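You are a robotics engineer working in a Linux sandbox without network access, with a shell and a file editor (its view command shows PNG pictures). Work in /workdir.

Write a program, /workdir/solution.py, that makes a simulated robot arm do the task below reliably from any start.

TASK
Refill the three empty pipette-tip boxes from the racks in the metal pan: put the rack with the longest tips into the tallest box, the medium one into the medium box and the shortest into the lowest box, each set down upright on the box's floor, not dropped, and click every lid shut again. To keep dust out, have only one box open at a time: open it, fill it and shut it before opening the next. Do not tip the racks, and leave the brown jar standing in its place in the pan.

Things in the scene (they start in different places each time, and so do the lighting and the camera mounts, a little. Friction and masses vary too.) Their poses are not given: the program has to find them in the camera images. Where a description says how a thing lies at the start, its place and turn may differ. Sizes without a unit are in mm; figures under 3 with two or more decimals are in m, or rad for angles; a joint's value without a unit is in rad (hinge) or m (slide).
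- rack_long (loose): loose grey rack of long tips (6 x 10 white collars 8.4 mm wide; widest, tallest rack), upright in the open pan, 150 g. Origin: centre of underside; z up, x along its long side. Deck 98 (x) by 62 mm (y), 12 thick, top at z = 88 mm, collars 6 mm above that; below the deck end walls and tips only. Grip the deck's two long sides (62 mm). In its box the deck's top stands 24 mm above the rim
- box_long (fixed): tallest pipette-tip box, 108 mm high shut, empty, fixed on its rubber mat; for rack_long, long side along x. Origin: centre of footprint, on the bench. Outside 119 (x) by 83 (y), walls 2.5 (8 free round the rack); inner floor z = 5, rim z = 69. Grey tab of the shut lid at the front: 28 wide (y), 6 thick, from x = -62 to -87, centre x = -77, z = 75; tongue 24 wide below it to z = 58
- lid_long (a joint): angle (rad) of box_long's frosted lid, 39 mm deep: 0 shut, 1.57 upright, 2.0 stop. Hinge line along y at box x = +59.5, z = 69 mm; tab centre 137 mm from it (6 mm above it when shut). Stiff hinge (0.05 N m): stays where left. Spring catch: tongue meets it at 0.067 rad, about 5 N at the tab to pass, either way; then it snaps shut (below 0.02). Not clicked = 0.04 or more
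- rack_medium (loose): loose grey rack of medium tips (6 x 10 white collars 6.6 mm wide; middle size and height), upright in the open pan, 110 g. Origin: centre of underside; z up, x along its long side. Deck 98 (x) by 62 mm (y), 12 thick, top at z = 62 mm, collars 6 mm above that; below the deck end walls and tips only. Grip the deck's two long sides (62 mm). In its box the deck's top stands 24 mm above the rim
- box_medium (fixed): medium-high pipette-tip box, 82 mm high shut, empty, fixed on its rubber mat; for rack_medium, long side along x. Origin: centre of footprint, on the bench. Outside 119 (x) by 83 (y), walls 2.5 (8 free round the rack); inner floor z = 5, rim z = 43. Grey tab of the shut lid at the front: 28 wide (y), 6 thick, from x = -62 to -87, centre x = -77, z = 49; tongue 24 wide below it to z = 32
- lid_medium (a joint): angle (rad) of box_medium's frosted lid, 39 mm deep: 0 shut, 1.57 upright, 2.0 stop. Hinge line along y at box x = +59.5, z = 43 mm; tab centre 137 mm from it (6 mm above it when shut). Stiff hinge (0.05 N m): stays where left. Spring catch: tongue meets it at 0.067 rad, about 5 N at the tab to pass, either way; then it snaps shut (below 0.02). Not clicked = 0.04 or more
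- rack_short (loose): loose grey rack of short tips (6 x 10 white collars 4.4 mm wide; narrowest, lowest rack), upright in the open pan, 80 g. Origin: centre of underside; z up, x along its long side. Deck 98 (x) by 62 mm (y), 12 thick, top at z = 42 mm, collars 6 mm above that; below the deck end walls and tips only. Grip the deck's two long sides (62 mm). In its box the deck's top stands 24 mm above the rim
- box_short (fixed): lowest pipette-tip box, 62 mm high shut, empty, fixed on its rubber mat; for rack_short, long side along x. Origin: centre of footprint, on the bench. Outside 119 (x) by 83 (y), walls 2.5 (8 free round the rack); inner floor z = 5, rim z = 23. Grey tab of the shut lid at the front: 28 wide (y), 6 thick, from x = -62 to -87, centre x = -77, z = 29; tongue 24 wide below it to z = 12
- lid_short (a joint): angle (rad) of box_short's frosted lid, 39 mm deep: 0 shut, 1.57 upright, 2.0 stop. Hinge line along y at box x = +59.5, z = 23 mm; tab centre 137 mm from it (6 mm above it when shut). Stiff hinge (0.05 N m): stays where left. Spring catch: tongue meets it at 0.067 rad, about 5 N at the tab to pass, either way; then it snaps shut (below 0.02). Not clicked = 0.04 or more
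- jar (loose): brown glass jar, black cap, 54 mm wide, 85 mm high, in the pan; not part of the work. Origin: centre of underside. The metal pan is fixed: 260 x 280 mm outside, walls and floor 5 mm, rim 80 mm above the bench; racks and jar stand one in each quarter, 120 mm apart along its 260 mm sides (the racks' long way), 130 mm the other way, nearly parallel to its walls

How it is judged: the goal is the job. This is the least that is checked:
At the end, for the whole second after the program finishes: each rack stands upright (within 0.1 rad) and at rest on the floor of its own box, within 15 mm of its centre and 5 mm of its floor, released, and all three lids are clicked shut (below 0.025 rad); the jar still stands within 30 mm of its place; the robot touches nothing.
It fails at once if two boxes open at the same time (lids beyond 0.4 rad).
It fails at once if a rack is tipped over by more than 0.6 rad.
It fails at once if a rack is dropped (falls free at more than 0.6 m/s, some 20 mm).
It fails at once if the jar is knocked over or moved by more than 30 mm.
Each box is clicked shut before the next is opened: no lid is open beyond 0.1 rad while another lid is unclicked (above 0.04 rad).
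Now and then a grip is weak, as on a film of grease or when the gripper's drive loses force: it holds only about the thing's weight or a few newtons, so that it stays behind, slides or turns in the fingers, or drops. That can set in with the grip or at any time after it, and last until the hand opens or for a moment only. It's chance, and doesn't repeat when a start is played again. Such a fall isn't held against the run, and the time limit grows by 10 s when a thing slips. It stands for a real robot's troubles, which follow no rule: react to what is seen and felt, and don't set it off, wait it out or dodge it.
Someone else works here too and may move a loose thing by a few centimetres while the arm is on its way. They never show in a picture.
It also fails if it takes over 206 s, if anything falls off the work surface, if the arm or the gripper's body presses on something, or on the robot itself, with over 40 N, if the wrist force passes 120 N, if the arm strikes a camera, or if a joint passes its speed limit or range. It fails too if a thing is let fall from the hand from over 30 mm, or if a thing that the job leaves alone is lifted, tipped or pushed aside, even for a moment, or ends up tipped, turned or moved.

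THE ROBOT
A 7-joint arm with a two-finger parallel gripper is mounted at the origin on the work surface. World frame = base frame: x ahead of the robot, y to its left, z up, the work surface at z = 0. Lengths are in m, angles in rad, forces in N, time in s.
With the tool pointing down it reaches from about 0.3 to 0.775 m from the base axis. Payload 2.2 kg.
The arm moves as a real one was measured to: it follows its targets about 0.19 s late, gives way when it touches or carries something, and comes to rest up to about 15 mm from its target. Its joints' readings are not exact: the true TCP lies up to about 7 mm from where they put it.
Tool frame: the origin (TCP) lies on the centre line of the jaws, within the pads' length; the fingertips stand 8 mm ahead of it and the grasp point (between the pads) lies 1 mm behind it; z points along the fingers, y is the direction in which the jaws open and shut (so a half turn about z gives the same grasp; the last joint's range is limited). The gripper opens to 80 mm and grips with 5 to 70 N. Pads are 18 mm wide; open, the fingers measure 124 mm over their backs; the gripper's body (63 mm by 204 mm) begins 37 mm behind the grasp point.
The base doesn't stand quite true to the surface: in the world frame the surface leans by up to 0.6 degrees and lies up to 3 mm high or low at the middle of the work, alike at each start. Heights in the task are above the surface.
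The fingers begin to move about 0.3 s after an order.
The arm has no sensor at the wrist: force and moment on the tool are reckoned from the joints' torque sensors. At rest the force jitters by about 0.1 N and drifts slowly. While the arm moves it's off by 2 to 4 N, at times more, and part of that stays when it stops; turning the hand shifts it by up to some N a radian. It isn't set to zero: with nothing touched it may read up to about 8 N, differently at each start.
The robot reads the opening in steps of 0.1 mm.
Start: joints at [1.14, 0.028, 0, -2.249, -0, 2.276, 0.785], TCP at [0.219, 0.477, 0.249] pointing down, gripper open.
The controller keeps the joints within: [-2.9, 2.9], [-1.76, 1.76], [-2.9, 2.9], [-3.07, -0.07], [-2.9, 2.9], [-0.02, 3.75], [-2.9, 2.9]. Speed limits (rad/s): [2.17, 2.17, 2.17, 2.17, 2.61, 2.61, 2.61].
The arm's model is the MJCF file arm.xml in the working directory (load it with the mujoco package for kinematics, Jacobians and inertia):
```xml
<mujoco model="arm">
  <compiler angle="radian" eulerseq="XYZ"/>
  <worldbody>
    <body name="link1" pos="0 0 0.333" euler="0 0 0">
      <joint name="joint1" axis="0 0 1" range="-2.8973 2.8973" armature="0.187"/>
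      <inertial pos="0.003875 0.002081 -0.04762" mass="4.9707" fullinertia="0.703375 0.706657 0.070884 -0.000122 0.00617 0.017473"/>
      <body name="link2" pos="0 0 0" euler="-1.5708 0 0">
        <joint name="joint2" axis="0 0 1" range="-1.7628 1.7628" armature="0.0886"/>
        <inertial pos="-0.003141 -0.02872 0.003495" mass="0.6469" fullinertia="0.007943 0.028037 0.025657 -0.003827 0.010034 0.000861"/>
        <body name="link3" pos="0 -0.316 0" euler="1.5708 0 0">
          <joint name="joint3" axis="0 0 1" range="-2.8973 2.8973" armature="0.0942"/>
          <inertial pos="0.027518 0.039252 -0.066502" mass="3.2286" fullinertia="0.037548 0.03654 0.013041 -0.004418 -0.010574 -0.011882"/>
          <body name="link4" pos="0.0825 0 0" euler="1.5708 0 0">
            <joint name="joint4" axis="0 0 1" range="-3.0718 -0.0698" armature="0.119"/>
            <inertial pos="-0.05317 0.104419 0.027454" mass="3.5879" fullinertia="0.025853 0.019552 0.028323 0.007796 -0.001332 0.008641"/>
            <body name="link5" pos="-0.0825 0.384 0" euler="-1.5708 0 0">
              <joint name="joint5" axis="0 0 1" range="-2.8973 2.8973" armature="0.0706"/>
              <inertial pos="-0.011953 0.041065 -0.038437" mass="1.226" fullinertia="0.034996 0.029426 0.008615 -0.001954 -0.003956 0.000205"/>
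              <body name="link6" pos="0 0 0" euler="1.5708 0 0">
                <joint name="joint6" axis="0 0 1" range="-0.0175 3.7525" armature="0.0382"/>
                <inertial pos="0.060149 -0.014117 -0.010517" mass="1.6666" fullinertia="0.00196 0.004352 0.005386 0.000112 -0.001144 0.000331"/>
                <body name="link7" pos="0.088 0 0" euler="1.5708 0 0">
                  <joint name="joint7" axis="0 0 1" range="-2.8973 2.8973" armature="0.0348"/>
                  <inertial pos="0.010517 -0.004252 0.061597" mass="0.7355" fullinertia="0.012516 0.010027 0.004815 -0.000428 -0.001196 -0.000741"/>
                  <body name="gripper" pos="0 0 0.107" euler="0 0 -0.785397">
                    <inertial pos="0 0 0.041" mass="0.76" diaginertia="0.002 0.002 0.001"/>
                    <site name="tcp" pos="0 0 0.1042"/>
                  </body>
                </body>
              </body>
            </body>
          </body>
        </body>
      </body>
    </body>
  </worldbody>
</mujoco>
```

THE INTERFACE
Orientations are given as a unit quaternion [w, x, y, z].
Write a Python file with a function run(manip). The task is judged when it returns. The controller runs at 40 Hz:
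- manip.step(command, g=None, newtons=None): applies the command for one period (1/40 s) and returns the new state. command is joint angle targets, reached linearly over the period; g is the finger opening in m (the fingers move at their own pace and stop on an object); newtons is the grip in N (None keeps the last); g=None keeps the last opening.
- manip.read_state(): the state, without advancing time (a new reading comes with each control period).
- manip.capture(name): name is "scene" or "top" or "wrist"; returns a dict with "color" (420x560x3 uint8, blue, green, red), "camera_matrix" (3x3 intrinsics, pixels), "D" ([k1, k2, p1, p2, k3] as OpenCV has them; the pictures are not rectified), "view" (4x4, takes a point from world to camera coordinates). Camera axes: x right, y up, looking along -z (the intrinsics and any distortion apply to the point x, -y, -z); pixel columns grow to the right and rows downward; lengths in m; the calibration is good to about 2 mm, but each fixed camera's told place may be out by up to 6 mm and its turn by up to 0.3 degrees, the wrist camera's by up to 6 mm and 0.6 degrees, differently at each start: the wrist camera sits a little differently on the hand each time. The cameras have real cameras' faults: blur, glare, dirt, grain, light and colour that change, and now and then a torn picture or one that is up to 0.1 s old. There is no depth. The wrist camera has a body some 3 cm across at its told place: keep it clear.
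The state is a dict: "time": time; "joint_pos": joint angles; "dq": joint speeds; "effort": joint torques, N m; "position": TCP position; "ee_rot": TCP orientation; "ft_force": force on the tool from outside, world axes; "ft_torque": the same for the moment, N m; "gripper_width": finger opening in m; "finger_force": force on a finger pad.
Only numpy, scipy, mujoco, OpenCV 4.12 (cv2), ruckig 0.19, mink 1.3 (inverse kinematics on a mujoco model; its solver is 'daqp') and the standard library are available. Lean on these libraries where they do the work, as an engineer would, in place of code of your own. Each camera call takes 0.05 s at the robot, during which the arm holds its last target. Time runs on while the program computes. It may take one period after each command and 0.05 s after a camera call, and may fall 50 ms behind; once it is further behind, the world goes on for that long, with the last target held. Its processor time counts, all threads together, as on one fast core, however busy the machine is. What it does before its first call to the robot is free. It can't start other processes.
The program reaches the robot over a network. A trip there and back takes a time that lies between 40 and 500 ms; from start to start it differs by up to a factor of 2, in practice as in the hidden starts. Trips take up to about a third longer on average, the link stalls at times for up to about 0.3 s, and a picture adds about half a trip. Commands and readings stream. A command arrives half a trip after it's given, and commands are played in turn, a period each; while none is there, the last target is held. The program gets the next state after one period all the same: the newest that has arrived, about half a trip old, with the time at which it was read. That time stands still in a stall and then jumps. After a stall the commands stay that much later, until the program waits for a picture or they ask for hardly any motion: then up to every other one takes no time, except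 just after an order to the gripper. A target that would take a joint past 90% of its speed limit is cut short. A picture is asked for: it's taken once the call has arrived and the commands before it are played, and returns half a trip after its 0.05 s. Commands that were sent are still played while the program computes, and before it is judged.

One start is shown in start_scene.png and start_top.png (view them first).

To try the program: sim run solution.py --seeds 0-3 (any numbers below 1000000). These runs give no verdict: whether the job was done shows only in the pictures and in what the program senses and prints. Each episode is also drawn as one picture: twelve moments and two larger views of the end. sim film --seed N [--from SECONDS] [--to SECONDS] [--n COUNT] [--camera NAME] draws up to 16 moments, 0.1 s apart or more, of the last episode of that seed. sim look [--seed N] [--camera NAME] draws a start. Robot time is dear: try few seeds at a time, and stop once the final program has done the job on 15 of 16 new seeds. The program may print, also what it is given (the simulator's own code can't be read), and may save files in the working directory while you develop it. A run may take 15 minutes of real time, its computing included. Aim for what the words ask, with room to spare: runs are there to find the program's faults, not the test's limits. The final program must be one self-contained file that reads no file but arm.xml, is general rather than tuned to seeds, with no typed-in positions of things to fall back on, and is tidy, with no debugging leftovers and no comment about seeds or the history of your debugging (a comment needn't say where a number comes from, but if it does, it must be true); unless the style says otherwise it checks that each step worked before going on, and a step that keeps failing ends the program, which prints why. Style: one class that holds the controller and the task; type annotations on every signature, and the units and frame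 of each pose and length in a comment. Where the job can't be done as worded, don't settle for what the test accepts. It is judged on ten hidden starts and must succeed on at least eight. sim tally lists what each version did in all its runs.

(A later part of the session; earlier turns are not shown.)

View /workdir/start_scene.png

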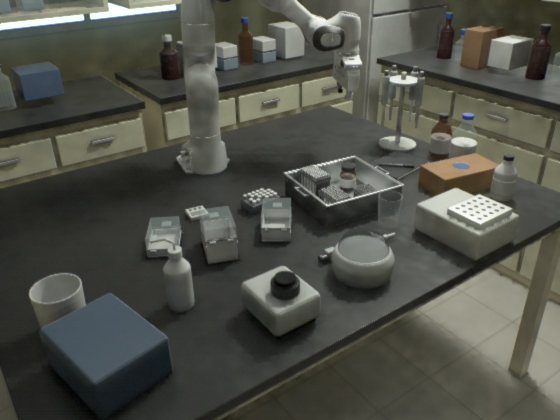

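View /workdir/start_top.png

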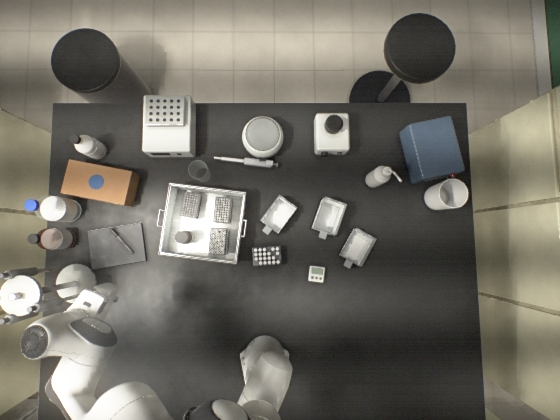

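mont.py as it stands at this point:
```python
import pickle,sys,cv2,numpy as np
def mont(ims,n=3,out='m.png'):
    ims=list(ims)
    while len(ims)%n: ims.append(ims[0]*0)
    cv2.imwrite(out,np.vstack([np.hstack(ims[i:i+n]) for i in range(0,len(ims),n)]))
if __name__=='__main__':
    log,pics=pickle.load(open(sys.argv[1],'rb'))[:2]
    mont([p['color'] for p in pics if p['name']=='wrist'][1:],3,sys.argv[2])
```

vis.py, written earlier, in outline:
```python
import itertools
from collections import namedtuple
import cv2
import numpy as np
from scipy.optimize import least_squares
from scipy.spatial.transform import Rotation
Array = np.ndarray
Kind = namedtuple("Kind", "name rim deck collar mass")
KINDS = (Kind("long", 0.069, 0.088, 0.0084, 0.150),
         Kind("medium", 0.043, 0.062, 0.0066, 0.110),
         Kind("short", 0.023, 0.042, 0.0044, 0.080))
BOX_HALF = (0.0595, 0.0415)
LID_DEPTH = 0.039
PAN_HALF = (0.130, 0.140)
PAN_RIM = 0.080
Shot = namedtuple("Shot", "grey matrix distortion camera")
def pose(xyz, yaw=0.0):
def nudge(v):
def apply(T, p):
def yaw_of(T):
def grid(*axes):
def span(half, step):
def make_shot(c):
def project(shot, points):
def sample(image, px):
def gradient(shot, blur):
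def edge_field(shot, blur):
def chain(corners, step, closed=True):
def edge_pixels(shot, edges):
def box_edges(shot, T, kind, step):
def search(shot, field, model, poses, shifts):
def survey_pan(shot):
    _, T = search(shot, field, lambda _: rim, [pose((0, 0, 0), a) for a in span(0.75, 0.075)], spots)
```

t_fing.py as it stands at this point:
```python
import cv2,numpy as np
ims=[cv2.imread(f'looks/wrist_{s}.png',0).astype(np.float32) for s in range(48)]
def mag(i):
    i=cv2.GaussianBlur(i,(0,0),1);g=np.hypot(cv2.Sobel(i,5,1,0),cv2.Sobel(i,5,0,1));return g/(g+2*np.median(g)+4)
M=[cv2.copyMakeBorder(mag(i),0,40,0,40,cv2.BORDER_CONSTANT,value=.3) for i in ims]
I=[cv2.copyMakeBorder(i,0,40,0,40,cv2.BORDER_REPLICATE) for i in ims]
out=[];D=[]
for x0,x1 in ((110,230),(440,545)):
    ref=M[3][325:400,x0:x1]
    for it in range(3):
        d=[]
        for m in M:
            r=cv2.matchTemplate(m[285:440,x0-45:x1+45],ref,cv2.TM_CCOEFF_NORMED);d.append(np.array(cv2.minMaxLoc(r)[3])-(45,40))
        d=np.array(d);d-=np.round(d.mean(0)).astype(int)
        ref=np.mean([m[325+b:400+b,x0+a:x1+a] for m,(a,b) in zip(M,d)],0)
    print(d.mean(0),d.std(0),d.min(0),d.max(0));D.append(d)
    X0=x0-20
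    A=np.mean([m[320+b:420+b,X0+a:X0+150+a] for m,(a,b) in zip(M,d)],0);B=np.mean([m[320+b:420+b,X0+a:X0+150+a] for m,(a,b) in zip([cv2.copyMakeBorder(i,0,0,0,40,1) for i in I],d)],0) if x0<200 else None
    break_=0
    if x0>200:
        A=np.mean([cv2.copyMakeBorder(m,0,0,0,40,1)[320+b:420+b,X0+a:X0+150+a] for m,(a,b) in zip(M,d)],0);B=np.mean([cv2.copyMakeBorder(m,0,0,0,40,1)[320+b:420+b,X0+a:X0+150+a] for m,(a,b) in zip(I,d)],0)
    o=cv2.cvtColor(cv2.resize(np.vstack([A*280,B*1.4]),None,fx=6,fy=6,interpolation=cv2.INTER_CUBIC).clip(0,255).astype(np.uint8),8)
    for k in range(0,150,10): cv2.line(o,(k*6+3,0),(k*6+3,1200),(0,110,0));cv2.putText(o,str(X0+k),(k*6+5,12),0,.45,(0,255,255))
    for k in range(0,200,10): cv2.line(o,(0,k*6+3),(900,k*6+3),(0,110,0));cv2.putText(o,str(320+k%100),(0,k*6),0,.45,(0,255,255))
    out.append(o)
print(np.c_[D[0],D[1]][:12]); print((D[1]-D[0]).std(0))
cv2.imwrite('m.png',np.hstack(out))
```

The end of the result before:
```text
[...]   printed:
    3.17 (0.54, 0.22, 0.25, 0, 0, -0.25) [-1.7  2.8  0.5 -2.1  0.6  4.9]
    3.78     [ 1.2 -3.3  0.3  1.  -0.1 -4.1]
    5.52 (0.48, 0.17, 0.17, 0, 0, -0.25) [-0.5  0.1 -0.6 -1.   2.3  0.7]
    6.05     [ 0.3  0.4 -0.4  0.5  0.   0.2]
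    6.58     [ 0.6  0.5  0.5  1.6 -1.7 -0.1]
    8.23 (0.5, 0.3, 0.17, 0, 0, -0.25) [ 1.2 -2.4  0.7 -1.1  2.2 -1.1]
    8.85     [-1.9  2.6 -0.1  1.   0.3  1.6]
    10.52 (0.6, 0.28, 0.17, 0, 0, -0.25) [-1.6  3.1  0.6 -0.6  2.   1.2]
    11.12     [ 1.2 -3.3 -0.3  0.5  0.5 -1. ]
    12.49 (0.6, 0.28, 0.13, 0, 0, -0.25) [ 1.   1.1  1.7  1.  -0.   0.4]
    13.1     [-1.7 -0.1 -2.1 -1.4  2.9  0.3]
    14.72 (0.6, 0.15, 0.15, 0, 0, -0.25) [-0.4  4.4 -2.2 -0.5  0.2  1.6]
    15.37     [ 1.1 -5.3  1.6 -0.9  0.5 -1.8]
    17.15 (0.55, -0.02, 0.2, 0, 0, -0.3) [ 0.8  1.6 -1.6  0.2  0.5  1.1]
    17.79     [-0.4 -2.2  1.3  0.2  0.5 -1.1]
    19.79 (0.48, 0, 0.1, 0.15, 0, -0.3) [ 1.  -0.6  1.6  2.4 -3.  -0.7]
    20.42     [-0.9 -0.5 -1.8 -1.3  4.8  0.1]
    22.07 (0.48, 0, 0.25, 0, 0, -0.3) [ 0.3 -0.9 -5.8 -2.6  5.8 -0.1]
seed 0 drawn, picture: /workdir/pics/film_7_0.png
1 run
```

```bash
cd /workdir; python -c "
import pickle,glob,cv2,numpy as np
from mont import mont
p=pickle.load(open(glob.glob('data/e3_*')[0],'rb'))[1]
mont([x['color'] for x in p[3:11]],3,'m.png')
mont([x['color'] for x in p[11:]],2,'m2.png')
for x in p[11:]: print(x['st']['position'],np.linalg.inv(x['view'])[:3,3])
"
```

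View /workdir/m.png

View /workdir/m2.png

```text
[0.41242646 0.00110526 1.00595852] [ 0.41283172 -0.05952976  1.20428819]
[0.41242702 0.00110272 1.0059566 ] [ 1.642121   -0.84987992  0.84312023]
[0.41242315 0.00110162 1.00597086] [ 0.41283172 -0.05952976  1.20428819]
[0.41242143 0.00110508 1.00597042] [ 1.642121   -0.84987992  0.84312023]
```

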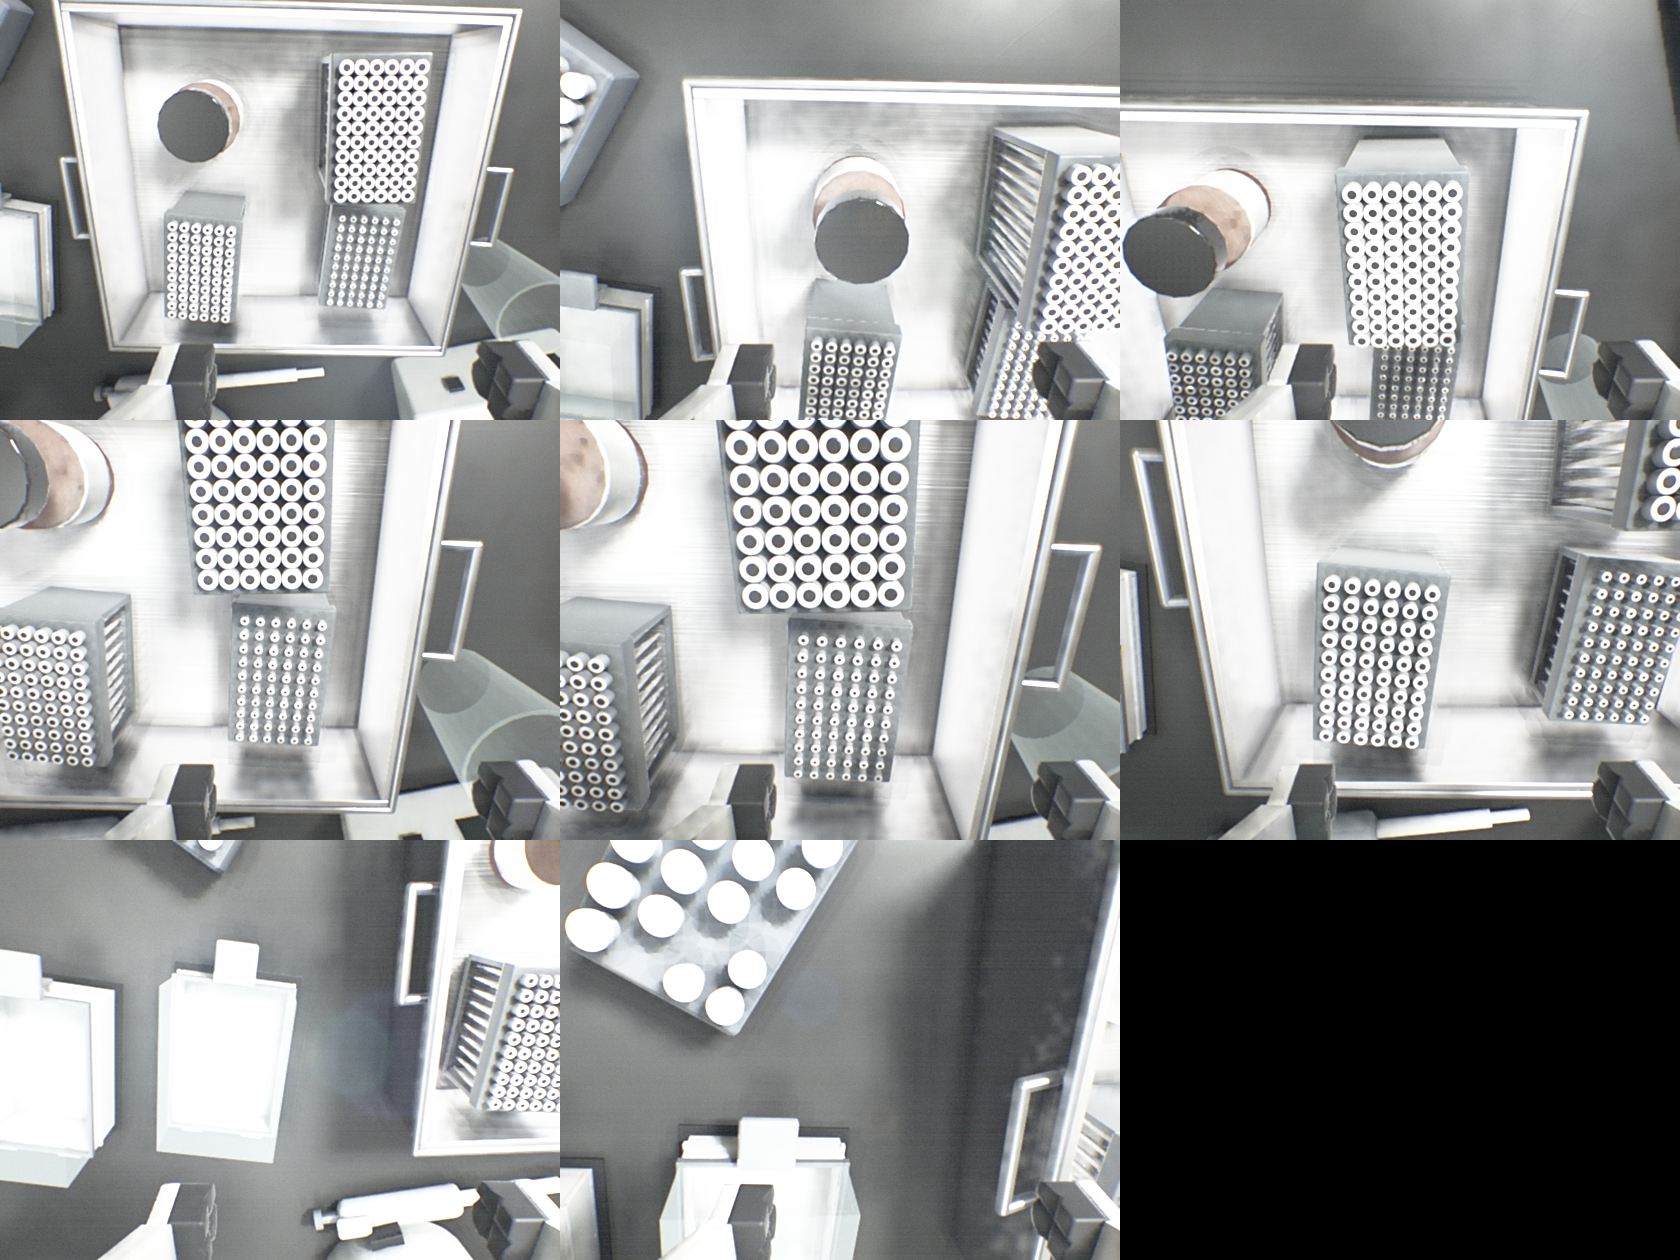

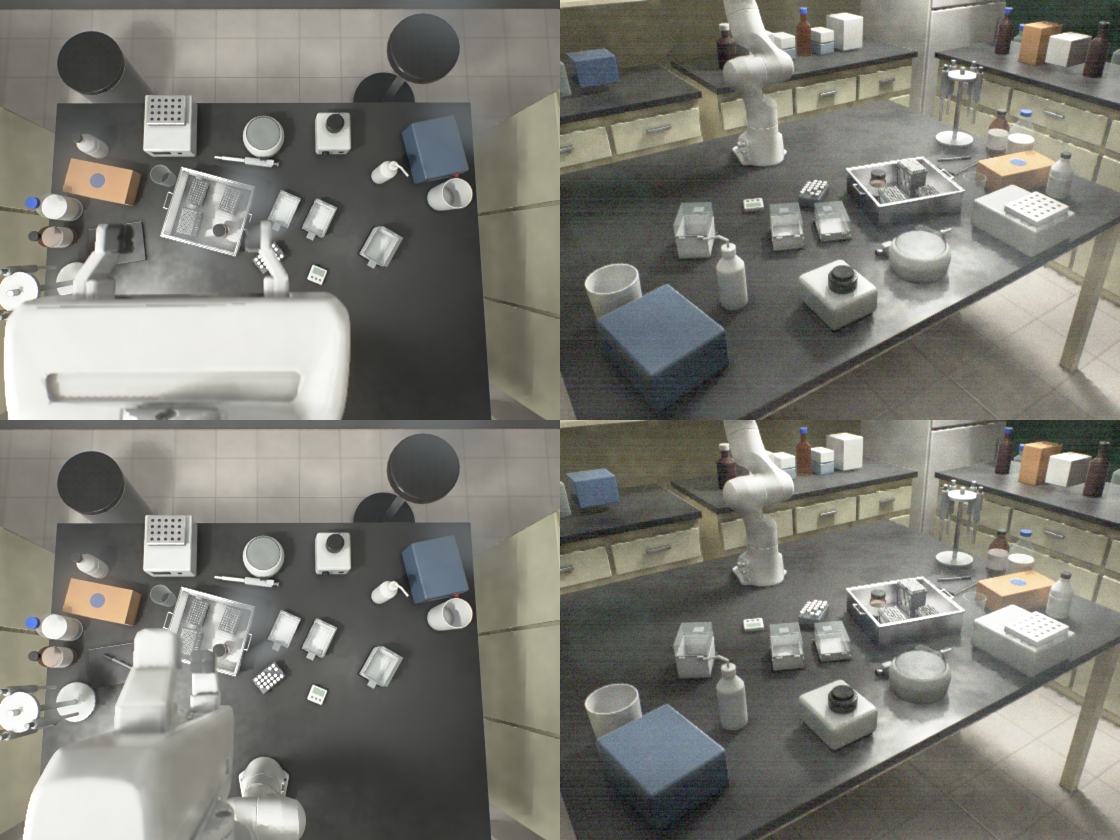

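```bash
cd /workdir; cat > t_fm.py <<'E'
from vis import *
import pickle,glob
np.set_printoptions(precision=1,suppress=True)
p=pickle.load(open(glob.glob('data/e3_*')[0],'rb'))[1][2]
TOOL=np.diag([-1.,1,-1,1]); TOOL[2,3]=0.008
st=p['st'];T=pose(st['position']);T[:3,:3]=Rotation.from_quat(st['ee_rot'],scalar_first=True).as_matrix();H=T@np.linalg.inv(TOOL)
C=np.linalg.inv(H)@np.linalg.inv(p['view']);print(C*1000)
def back(u,v,x=None,z=None):
    n=cv2.undistortPoints(np.array([[[u,v]]],float),p['camera_matrix'],p['D'])[0,0]; d=C[:3,:3]@(n[0],-n[1],-1);o=C[:3,3]
    s=(x-o[0])/d[0] if x is not None else (z-o[2])/d[2]; return (o+s*d)*1e3
for nm,L,R_,kw in [('tip in',(200,332),(474,332.3),dict(x=-.0075)),('tip out',(157,331.5),(520,331.5),dict(x=-.0075)),('bd top',(170.6,334),(508,334),dict(x=-.0076)),('bd bot',(157,368),(535.5,368),dict(x=-.0085)),
  ('out top',(151.8,336),(526.8,336),dict(x=-.0076)),('out bot',(138.2,366),(553,366),dict(x=-.0085)),('low a',(161,376),(532.5,376),dict(z=.0165)),('low b',(167.5,412),(519.5,412),dict(z=.0165)),('sl',(126,373.5),(96,392.8+5),dict(x=-.009))]:
    a,b=back(*L,**kw),back(*R_,**kw);print(nm,a,b,(a[1]+b[1])/2,(b[1]-a[1])/2)
E
python t_fm.py
```

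```text
[[   1.4 -924.5 -381.1  -84.8]
 [1000.     1.3    0.4  -19.6]
 [   0.2 -381.1  924.5   92. ]
 [   0.     0.     0.  1000. ]]
tip in [ -7.5 -43.9   1. ] [-7.5 38.7  1.5] -2.6472516581952377 41.302650093544734
tip out [ -7.5 -57.    0.8] [-7.5 52.8  1.2] -2.118976643719453 54.899880492580806
bd top [ -7.6 -52.6   2. ] [-7.6 48.4  2.4] -2.060818731395603 50.49684905313963
bd bot [ -8.5 -52.3  16.2] [-8.5 47.6 16.6] -2.3296814010264306 49.937322962931916
out top [ -7.6 -57.9   2.9] [-7.6 53.6  3.3] -2.1853825693180795 55.74241487052896
out bot [ -8.5 -57.5  15.6] [-8.5 52.7 15.9] -2.396107008863808 55.08567620387517
low a [ -6.  -51.4  16.5] [-5.6 47.6 16.5] -1.9149336746265853 49.53499435979448
low b [  7.4 -51.3  16.5] [ 7.8 47.4 16.5] -1.9580605534662432 49.35869719035111
sl [ -9.  -59.5  18.6] [ -9.  -63.9  26.1] -61.70919180755615 -2.200209220829006
```

```bash
cd /workdir; cat > vis2.py <<'E'
def match(shot, field, edges, shifts, signed=True):
    normal = edge_pixels(shot, edges)[1].astype(np.float32)
    g = (sample(field, project(shot, edges[:, 0] + shifts[:, None])) * normal).sum(-1)
    return ((np.maximum(g, 0) if signed else g) ** 2).mean(1)


def snap_edges(shot, edges, reach, signed):
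    px, normal = edge_pixels(shot, edges)
    steps = span(reach + 1.0, 0.5)
    along = normal[:, ::-1] * (1, -1)
    line = px[:, None] + steps[:, None] * normal[:, None]
    smooth = cv2.GaussianBlur(shot.grey, (0, 0), 0.8)
    profile = sum(sample(smooth, line + k * along[:, None]) for k in (-2, 0, 2)) / 3
    slope = profile[:, 2:] - profile[:, :-2]
    slope = np.maximum(slope, 0) if signed else np.abs(slope)
    rows = np.arange(len(px))
    inner = slope[:, 1:-1]
    peaks = (inner >= slope[:, 2:]) & (inner > slope[:, :-2])
    i = (np.sqrt(inner) * peaks * np.exp(-(steps[2:-2] / reach) ** 2)).argmax(1) + 1
    a, b, c = slope[rows, i - 1], slope[rows, i], slope[rows, i + 1]
    offset = steps[i + 1] + 0.25 * (a - c) / np.minimum(a - 2 * b + c, -1e-6)
    inside = ((px > reach + 2) & (px < np.array(shot.grey.shape[::-1]) - reach - 3)).all(1)
    good = inside & peaks[rows, i - 1] & (b > 1.5)
    return px + offset[:, None] * normal, normal, good


def fit_edges(shots, edges, T, sigma, signed=True):
    v = np.zeros(6)
    for reach in (5.0, 3.0, 2.0):
        seen = [snap_edges(s, apply(T @ nudge(v * sigma), edges), reach, signed) for s in shots]

        def misfit(v):
            points = apply(T @ nudge(v * sigma), edges[:, 0])
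            return np.concatenate([((project(s, points) - px) * n).sum(1)[ok] for s, (px, n, ok) in zip(shots, seen)])

        v = least_squares(lambda v: np.r_[misfit(v) / (reach / 4), v], v, loss="cauchy", max_nfev=8).x
    return T @ nudge(v * sigma), float((np.abs(misfit(v)) < 1.0).sum() / len(edges) / len(shots))


FINGER_LINES = np.array([[(-7.5, 42.0, 1.1), (-7.5, 54.0, 1.1)], [(-7.6, 50.5, 2.2), (-8.5, 49.9, 16.4)],
                         [(-7.6, 55.7, 3.1), (-8.5, 55.1, 15.8)], [(-5.8, 49.5, 16.5), (3.0, 49.4, 16.5)],
                         [(-9.0, 57.3, 18.6), (-9.0, 61.7, 26.1)]]) / 1000


def fit_fingers(shots):
    edges = np.concatenate([chain(line * (1, side, 1), 0.0015, False) for line in FINGER_LINES for side in (1, -1)])
    shifts = grid(*[span(0.008, 0.001)] * 3)
    score = sum(match(s, edge_field(s, 1.5), edges, shifts, False) for s in shots)
    return fit_edges(shots, edges, pose(shifts[score.argmax()]), np.array([3, 3, 3, 2, 1, 2]) * 1e-3, False)


def fit_box(shot, guess, kind, reach):
    model = lambda T: box_edges(shot, T, kind, 0.008)
    poses = [guess @ pose((0, 0, 0), a) for a in span(reach * 5, 0.04)]
    _, T = search(shot, edge_field(shot, 2.5), model, poses, grid(span(reach, 0.002), span(reach, 0.002), [0]))
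    poses = [T @ pose((0, 0, 0), a) for a in span(0.03, 0.015)]
    _, T = search(shot, edge_field(shot, 1.2), model, poses, grid(span(0.004, 0.001), span(0.004, 0.001), span(0.008, 0.002)))
    return fit_edges([shot], box_edges(shot, T, kind, 0.004), T, np.array([5, 5, 4, 0, 0, 50]) * 1e-3)
E
cat > tl.py <<'E'
from vis import *
exec(open('vis2.py').read())
import pickle,glob,time
from mont import mont
np.set_printoptions(precision=2,suppress=True,linewidth=170)
TOOL=np.diag([-1.,1,-1,1]); TOOL[2,3]=0.008
def hand(st):
    T=pose(st['position']);T[:3,:3]=Rotation.from_quat(st['ee_rot'],scalar_first=True).as_matrix();return T@np.linalg.inv(TOOL)
def draw(sh,pts,im=None,col=(0,0,255),k=1):
    if im is None: im=cv2.resize(cv2.cvtColor(sh.grey.astype(np.uint8),8),None,fx=k,fy=k,interpolation=cv2.INTER_CUBIC)
    for p in project(sh,pts): cv2.circle(im,tuple(int(x) for x in np.clip((p+.5)*k*16-8,-1e5,1e5)),12,col,-1,cv2.LINE_AA,4)
    return im
def rv(T): return np.r_[T[:3,3],Rotation.from_matrix(T[:3,:3]).as_rotvec()]*1e3
E
cat > t_w.py <<'E'
from tl import *
p=pickle.load(open(glob.glob('data/e3_*')[0],'rb'))[1][2]
C=np.linalg.inv(hand(p['st']))@np.linalg.inv(p['view'])
E=np.concatenate([chain(line * (1, side, 1), 0.0015, False) for line in FINGER_LINES for side in (1, -1)])
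ims=[];V=[]
for s in range(48):
    sh=make_shot(dict(p,color=cv2.imread(f'looks/wrist_{s}.png')))._replace(camera=C); t=time.process_time()
    T,q=fit_fingers([sh]); V.append(np.r_[rv(T),q,time.process_time()-t]); ims.append(draw(sh,apply(T,E[:,0]))[295:,90:])
V=np.array(V);print(V.mean(0),V.std(0),V.min(0),V.max(0),sep='\n');mont(ims,4)
ims=[]
for f in sorted(glob.glob('data/e[13]*pkl')):
    P=pickle.load(open(f,'rb'))[1]; W=[x for x in P if x['name']=='wrist' and x['st']['gripper_width']>.079]
    S=[make_shot(x)._replace(camera=C) for x in W]
    for s in S: T,q=fit_fingers([s]); print('  ',rv(T),round(q,2))
    F,q=fit_fingers(S);print(f,rv(F),q)
    fix=np.linalg.inv(C)@np.linalg.inv(F)@C
    top=make_shot(P[0]);_,pan=survey_pan(top);B=[x[1][1] for x in survey_boxes(top,pan)[:3]]
    for b in B:
        for x in W:
            sh=make_shot(x);sh=sh._replace(camera=sh.camera@fix)
            u=project(sh,apply(b,grid((-.08,.06),(-.04,.04),[.06])))
            if (u>10).all() and (u<(550,380)).all():
                t=time.process_time();r=[fit_box(sh,b,k,.024) for k in KINDS];k=np.argmax([q for _,q in r])
                print('box',rv(b)[[0,1,5]],k,rv(r[k][0])[[0,1,2,5]],np.array([q for _,q in r]),round(time.process_time()-t,2))
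                ims.append(draw(sh,apply(r[k][0],box_edges(sh,r[k][0],KINDS[k],.004)[:,0])))
mont(ims[:16],4,'m2.png')
E
OMP_NUM_THREADS=1 python t_w.py
```

View /workdir/m.png

View /workdir/m2.png

```text
[-0.15 -2.08  0.06  2.08  0.02  0.87  0.75  0.12]
[2.78 2.25 2.72 4.23 0.1  4.49 0.07 0.02]
[-5.56 -7.07 -5.46 -6.01 -0.19 -7.82  0.58  0.1 ]
[ 4.53  2.3   4.76 15.52  0.26 10.76  0.89  0.24]
   [ 2.7   0.58  1.3  -0.25  0.05  2.49] 0.68
   [ 2.49  0.64  1.38 -0.57 -0.06 10.15] 0.8
   [ 2.55  0.56  1.75 -9.62 -0.17  0.77] 0.55
   [ 2.45  0.58  1.56 -0.77  0.05  9.51] 0.7
   [ 2.44  0.56  1.5  -0.36 -0.02 10.06] 0.72
   [ 2.87  0.57  1.34  0.11  0.15 -0.51] 0.65
   [ 2.62  0.57  1.56 -4.59 -0.05  0.22] 0.64
   [ 3.03  0.56  1.32 -0.51  0.03  2.05] 0.47
   [ 2.94  0.52  1.37 -0.88 -0.07  1.16] 0.64
data/e1_2871_-58027.pkl [ 2.44  0.65  1.47 -4.19 -0.38  4.39] 0.6111111111111112
box [ 522.   -210.   -443.45] 1 [ 520.65 -216.09    9.92 -472.7 ] [0.39 0.72 0.56] 0.58
box [ 522.   -210.   -443.45] 1 [ 519.57 -219.74    8.35 -455.9 ] [0.79 0.81 0.55] 0.51
box [ 414.   -441.   -525.38] 0 [ 408.96 -443.28    9.2  -557.71] [0.74 0.45 0.42] 0.49
box [ 555.    -78.   -440.66] 2 [ 558.85  -85.85    8.35 -434.32] [0.29 0.71 0.81] 0.58
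box [ 555.    -78.   -440.66] 2 [ 558.82  -89.71    4.71 -421.97] [0.39 0.59 0.85] 0.45
   [ 4.29 -0.89 -0.91 13.35 -0.02  0.14] 0.64
   [ 4.18 -1.07 -0.54  8.56 -0.08 -0.07] 0.77
   [ 4.31 -1.   -0.67  9.96  0.01 -0.51] 0.89
   [ 4.04 -0.86 -0.55  0.92 -0.09 -9.42] 0.85
   [ 4.31 -0.96 -0.69  9.85 -0.16 -0.06] 0.84
   [ 4.2  -1.03 -0.62  9.18  0.   -0.8 ] 0.77
   [ 4.33 -0.94 -0.71 10.32 -0.14  0.04] 0.91
   [ 4.05 -0.96 -0.39  0.84 -0.09 -8.07] 0.8
   [ 4.23 -1.02 -0.62  9.47  0.02 -0.39] 0.76
data/e1_2872_-69304.pkl [ 4.25 -1.   -0.66  9.97 -0.34 -0.25] 0.7972972972972973
box [ 402.   -316.   -424.74] 2 [ 396.26 -326.96    6.49 -408.07] [0.38 0.6  0.89] 0.46
box [ 402.   -316.   -424.74] 2 [ 396.99 -326.77    2.76 -385.6 ] [0.33 0.65 0.78] 0.47
box [ 402.   -316.   -424.74] 2 [ 395.31 -329.93    4.22 -389.8 ] [0.35 0.75 0.86] 0.46
box [ 563.    -50.   -391.49] 0 [ 559.77  -57.07    5.54 -363.09] [0.83 0.58 0.35] 0.63
   [ 1.62 -5.92  0.85  0.62 -0.16  9.93] 0.76
   [ 1.54 -5.52  0.79 -0.36 -0.01  0.06] 0.78
   [ 0.14 -4.91  2.45 -0.9   0.02  2.07] 0.73
   [ 1.61 -5.54  0.78 -0.22 -0.1   0.48] 0.8
   [ 1.44 -5.6   0.88 -0.92  0.02  1.06] 0.84
   [ 1.49 -5.53  0.79 -0.66 -0.01  0.25] 0.81
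   [ 1.48 -5.63  1.04 -0.81  0.01  0.7 ] 0.74
   [ 1.59 -5.65  0.82 -1.43 -0.04  0.64] 0.85
   [ 1.52 -5.64  0.7  -1.66  0.    1.1 ] 0.78
data/e1_2873_-36515.pkl [ 1.51 -5.58  0.86 -2.19 -0.02 -0.27] 0.7852852852852853
box [ 590.     30.   -350.04] 1 [ 602.27   14.82    6.97 -340.08] [0.48 0.71 0.47] 0.47
box [ 477.   -198.   -398.52] 2 [ 488.   -213.51    7.32 -426.66] [0.45 0.55 0.84] 0.46
box [ 477.   -198.   -398.52] 2 [ 487.31 -216.47    5.12 -412.55] [0.32 0.7  0.79] 0.46
box [ 478.   -417.   -414.48] 1 [ 488.1  -437.29   -3.82 -438.76] [0.55 0.59 0.35] 0.47
box [ 478.   -417.   -414.48] 0 [ 482.46 -430.76    6.52 -428.9 ] [0.81 0.59 0.61] 0.48
   [ 2.7   0.58  1.3  -0.25  0.05  2.49] 0.68
   [ 2.42  0.49  1.68  0.03 -0.25  8.36] 0.72
   [ 2.45  0.52  1.65 -0.71 -0.07  7.18] 0.72
   [ 2.42  0.54  1.64 -0.62 -0.05  9.06] 0.78
   [ 2.48  0.56  1.57 -0.39 -0.09  8.18] 0.82
   [  2.3    0.68   1.75 -10.57  -0.08   0.4 ] 0.76
   [ 2.47  0.57  1.61 -0.3  -0.09  7.74] 0.78
   [ 2.2   0.73  1.43 -4.96  0.18 -0.01] 0.74
   [ 3.04  0.49  1.35  0.11 -0.11  1.44] 0.62
data/e3_14485.pkl [  2.43   0.63   1.69  -6.75 -10.57   3.51] 0.7282282282282283
box [ 555.    -78.   -440.66] 2 [ 557.96  -81.52    5.33 -438.34] [0.33 0.71 0.81] 0.49
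```

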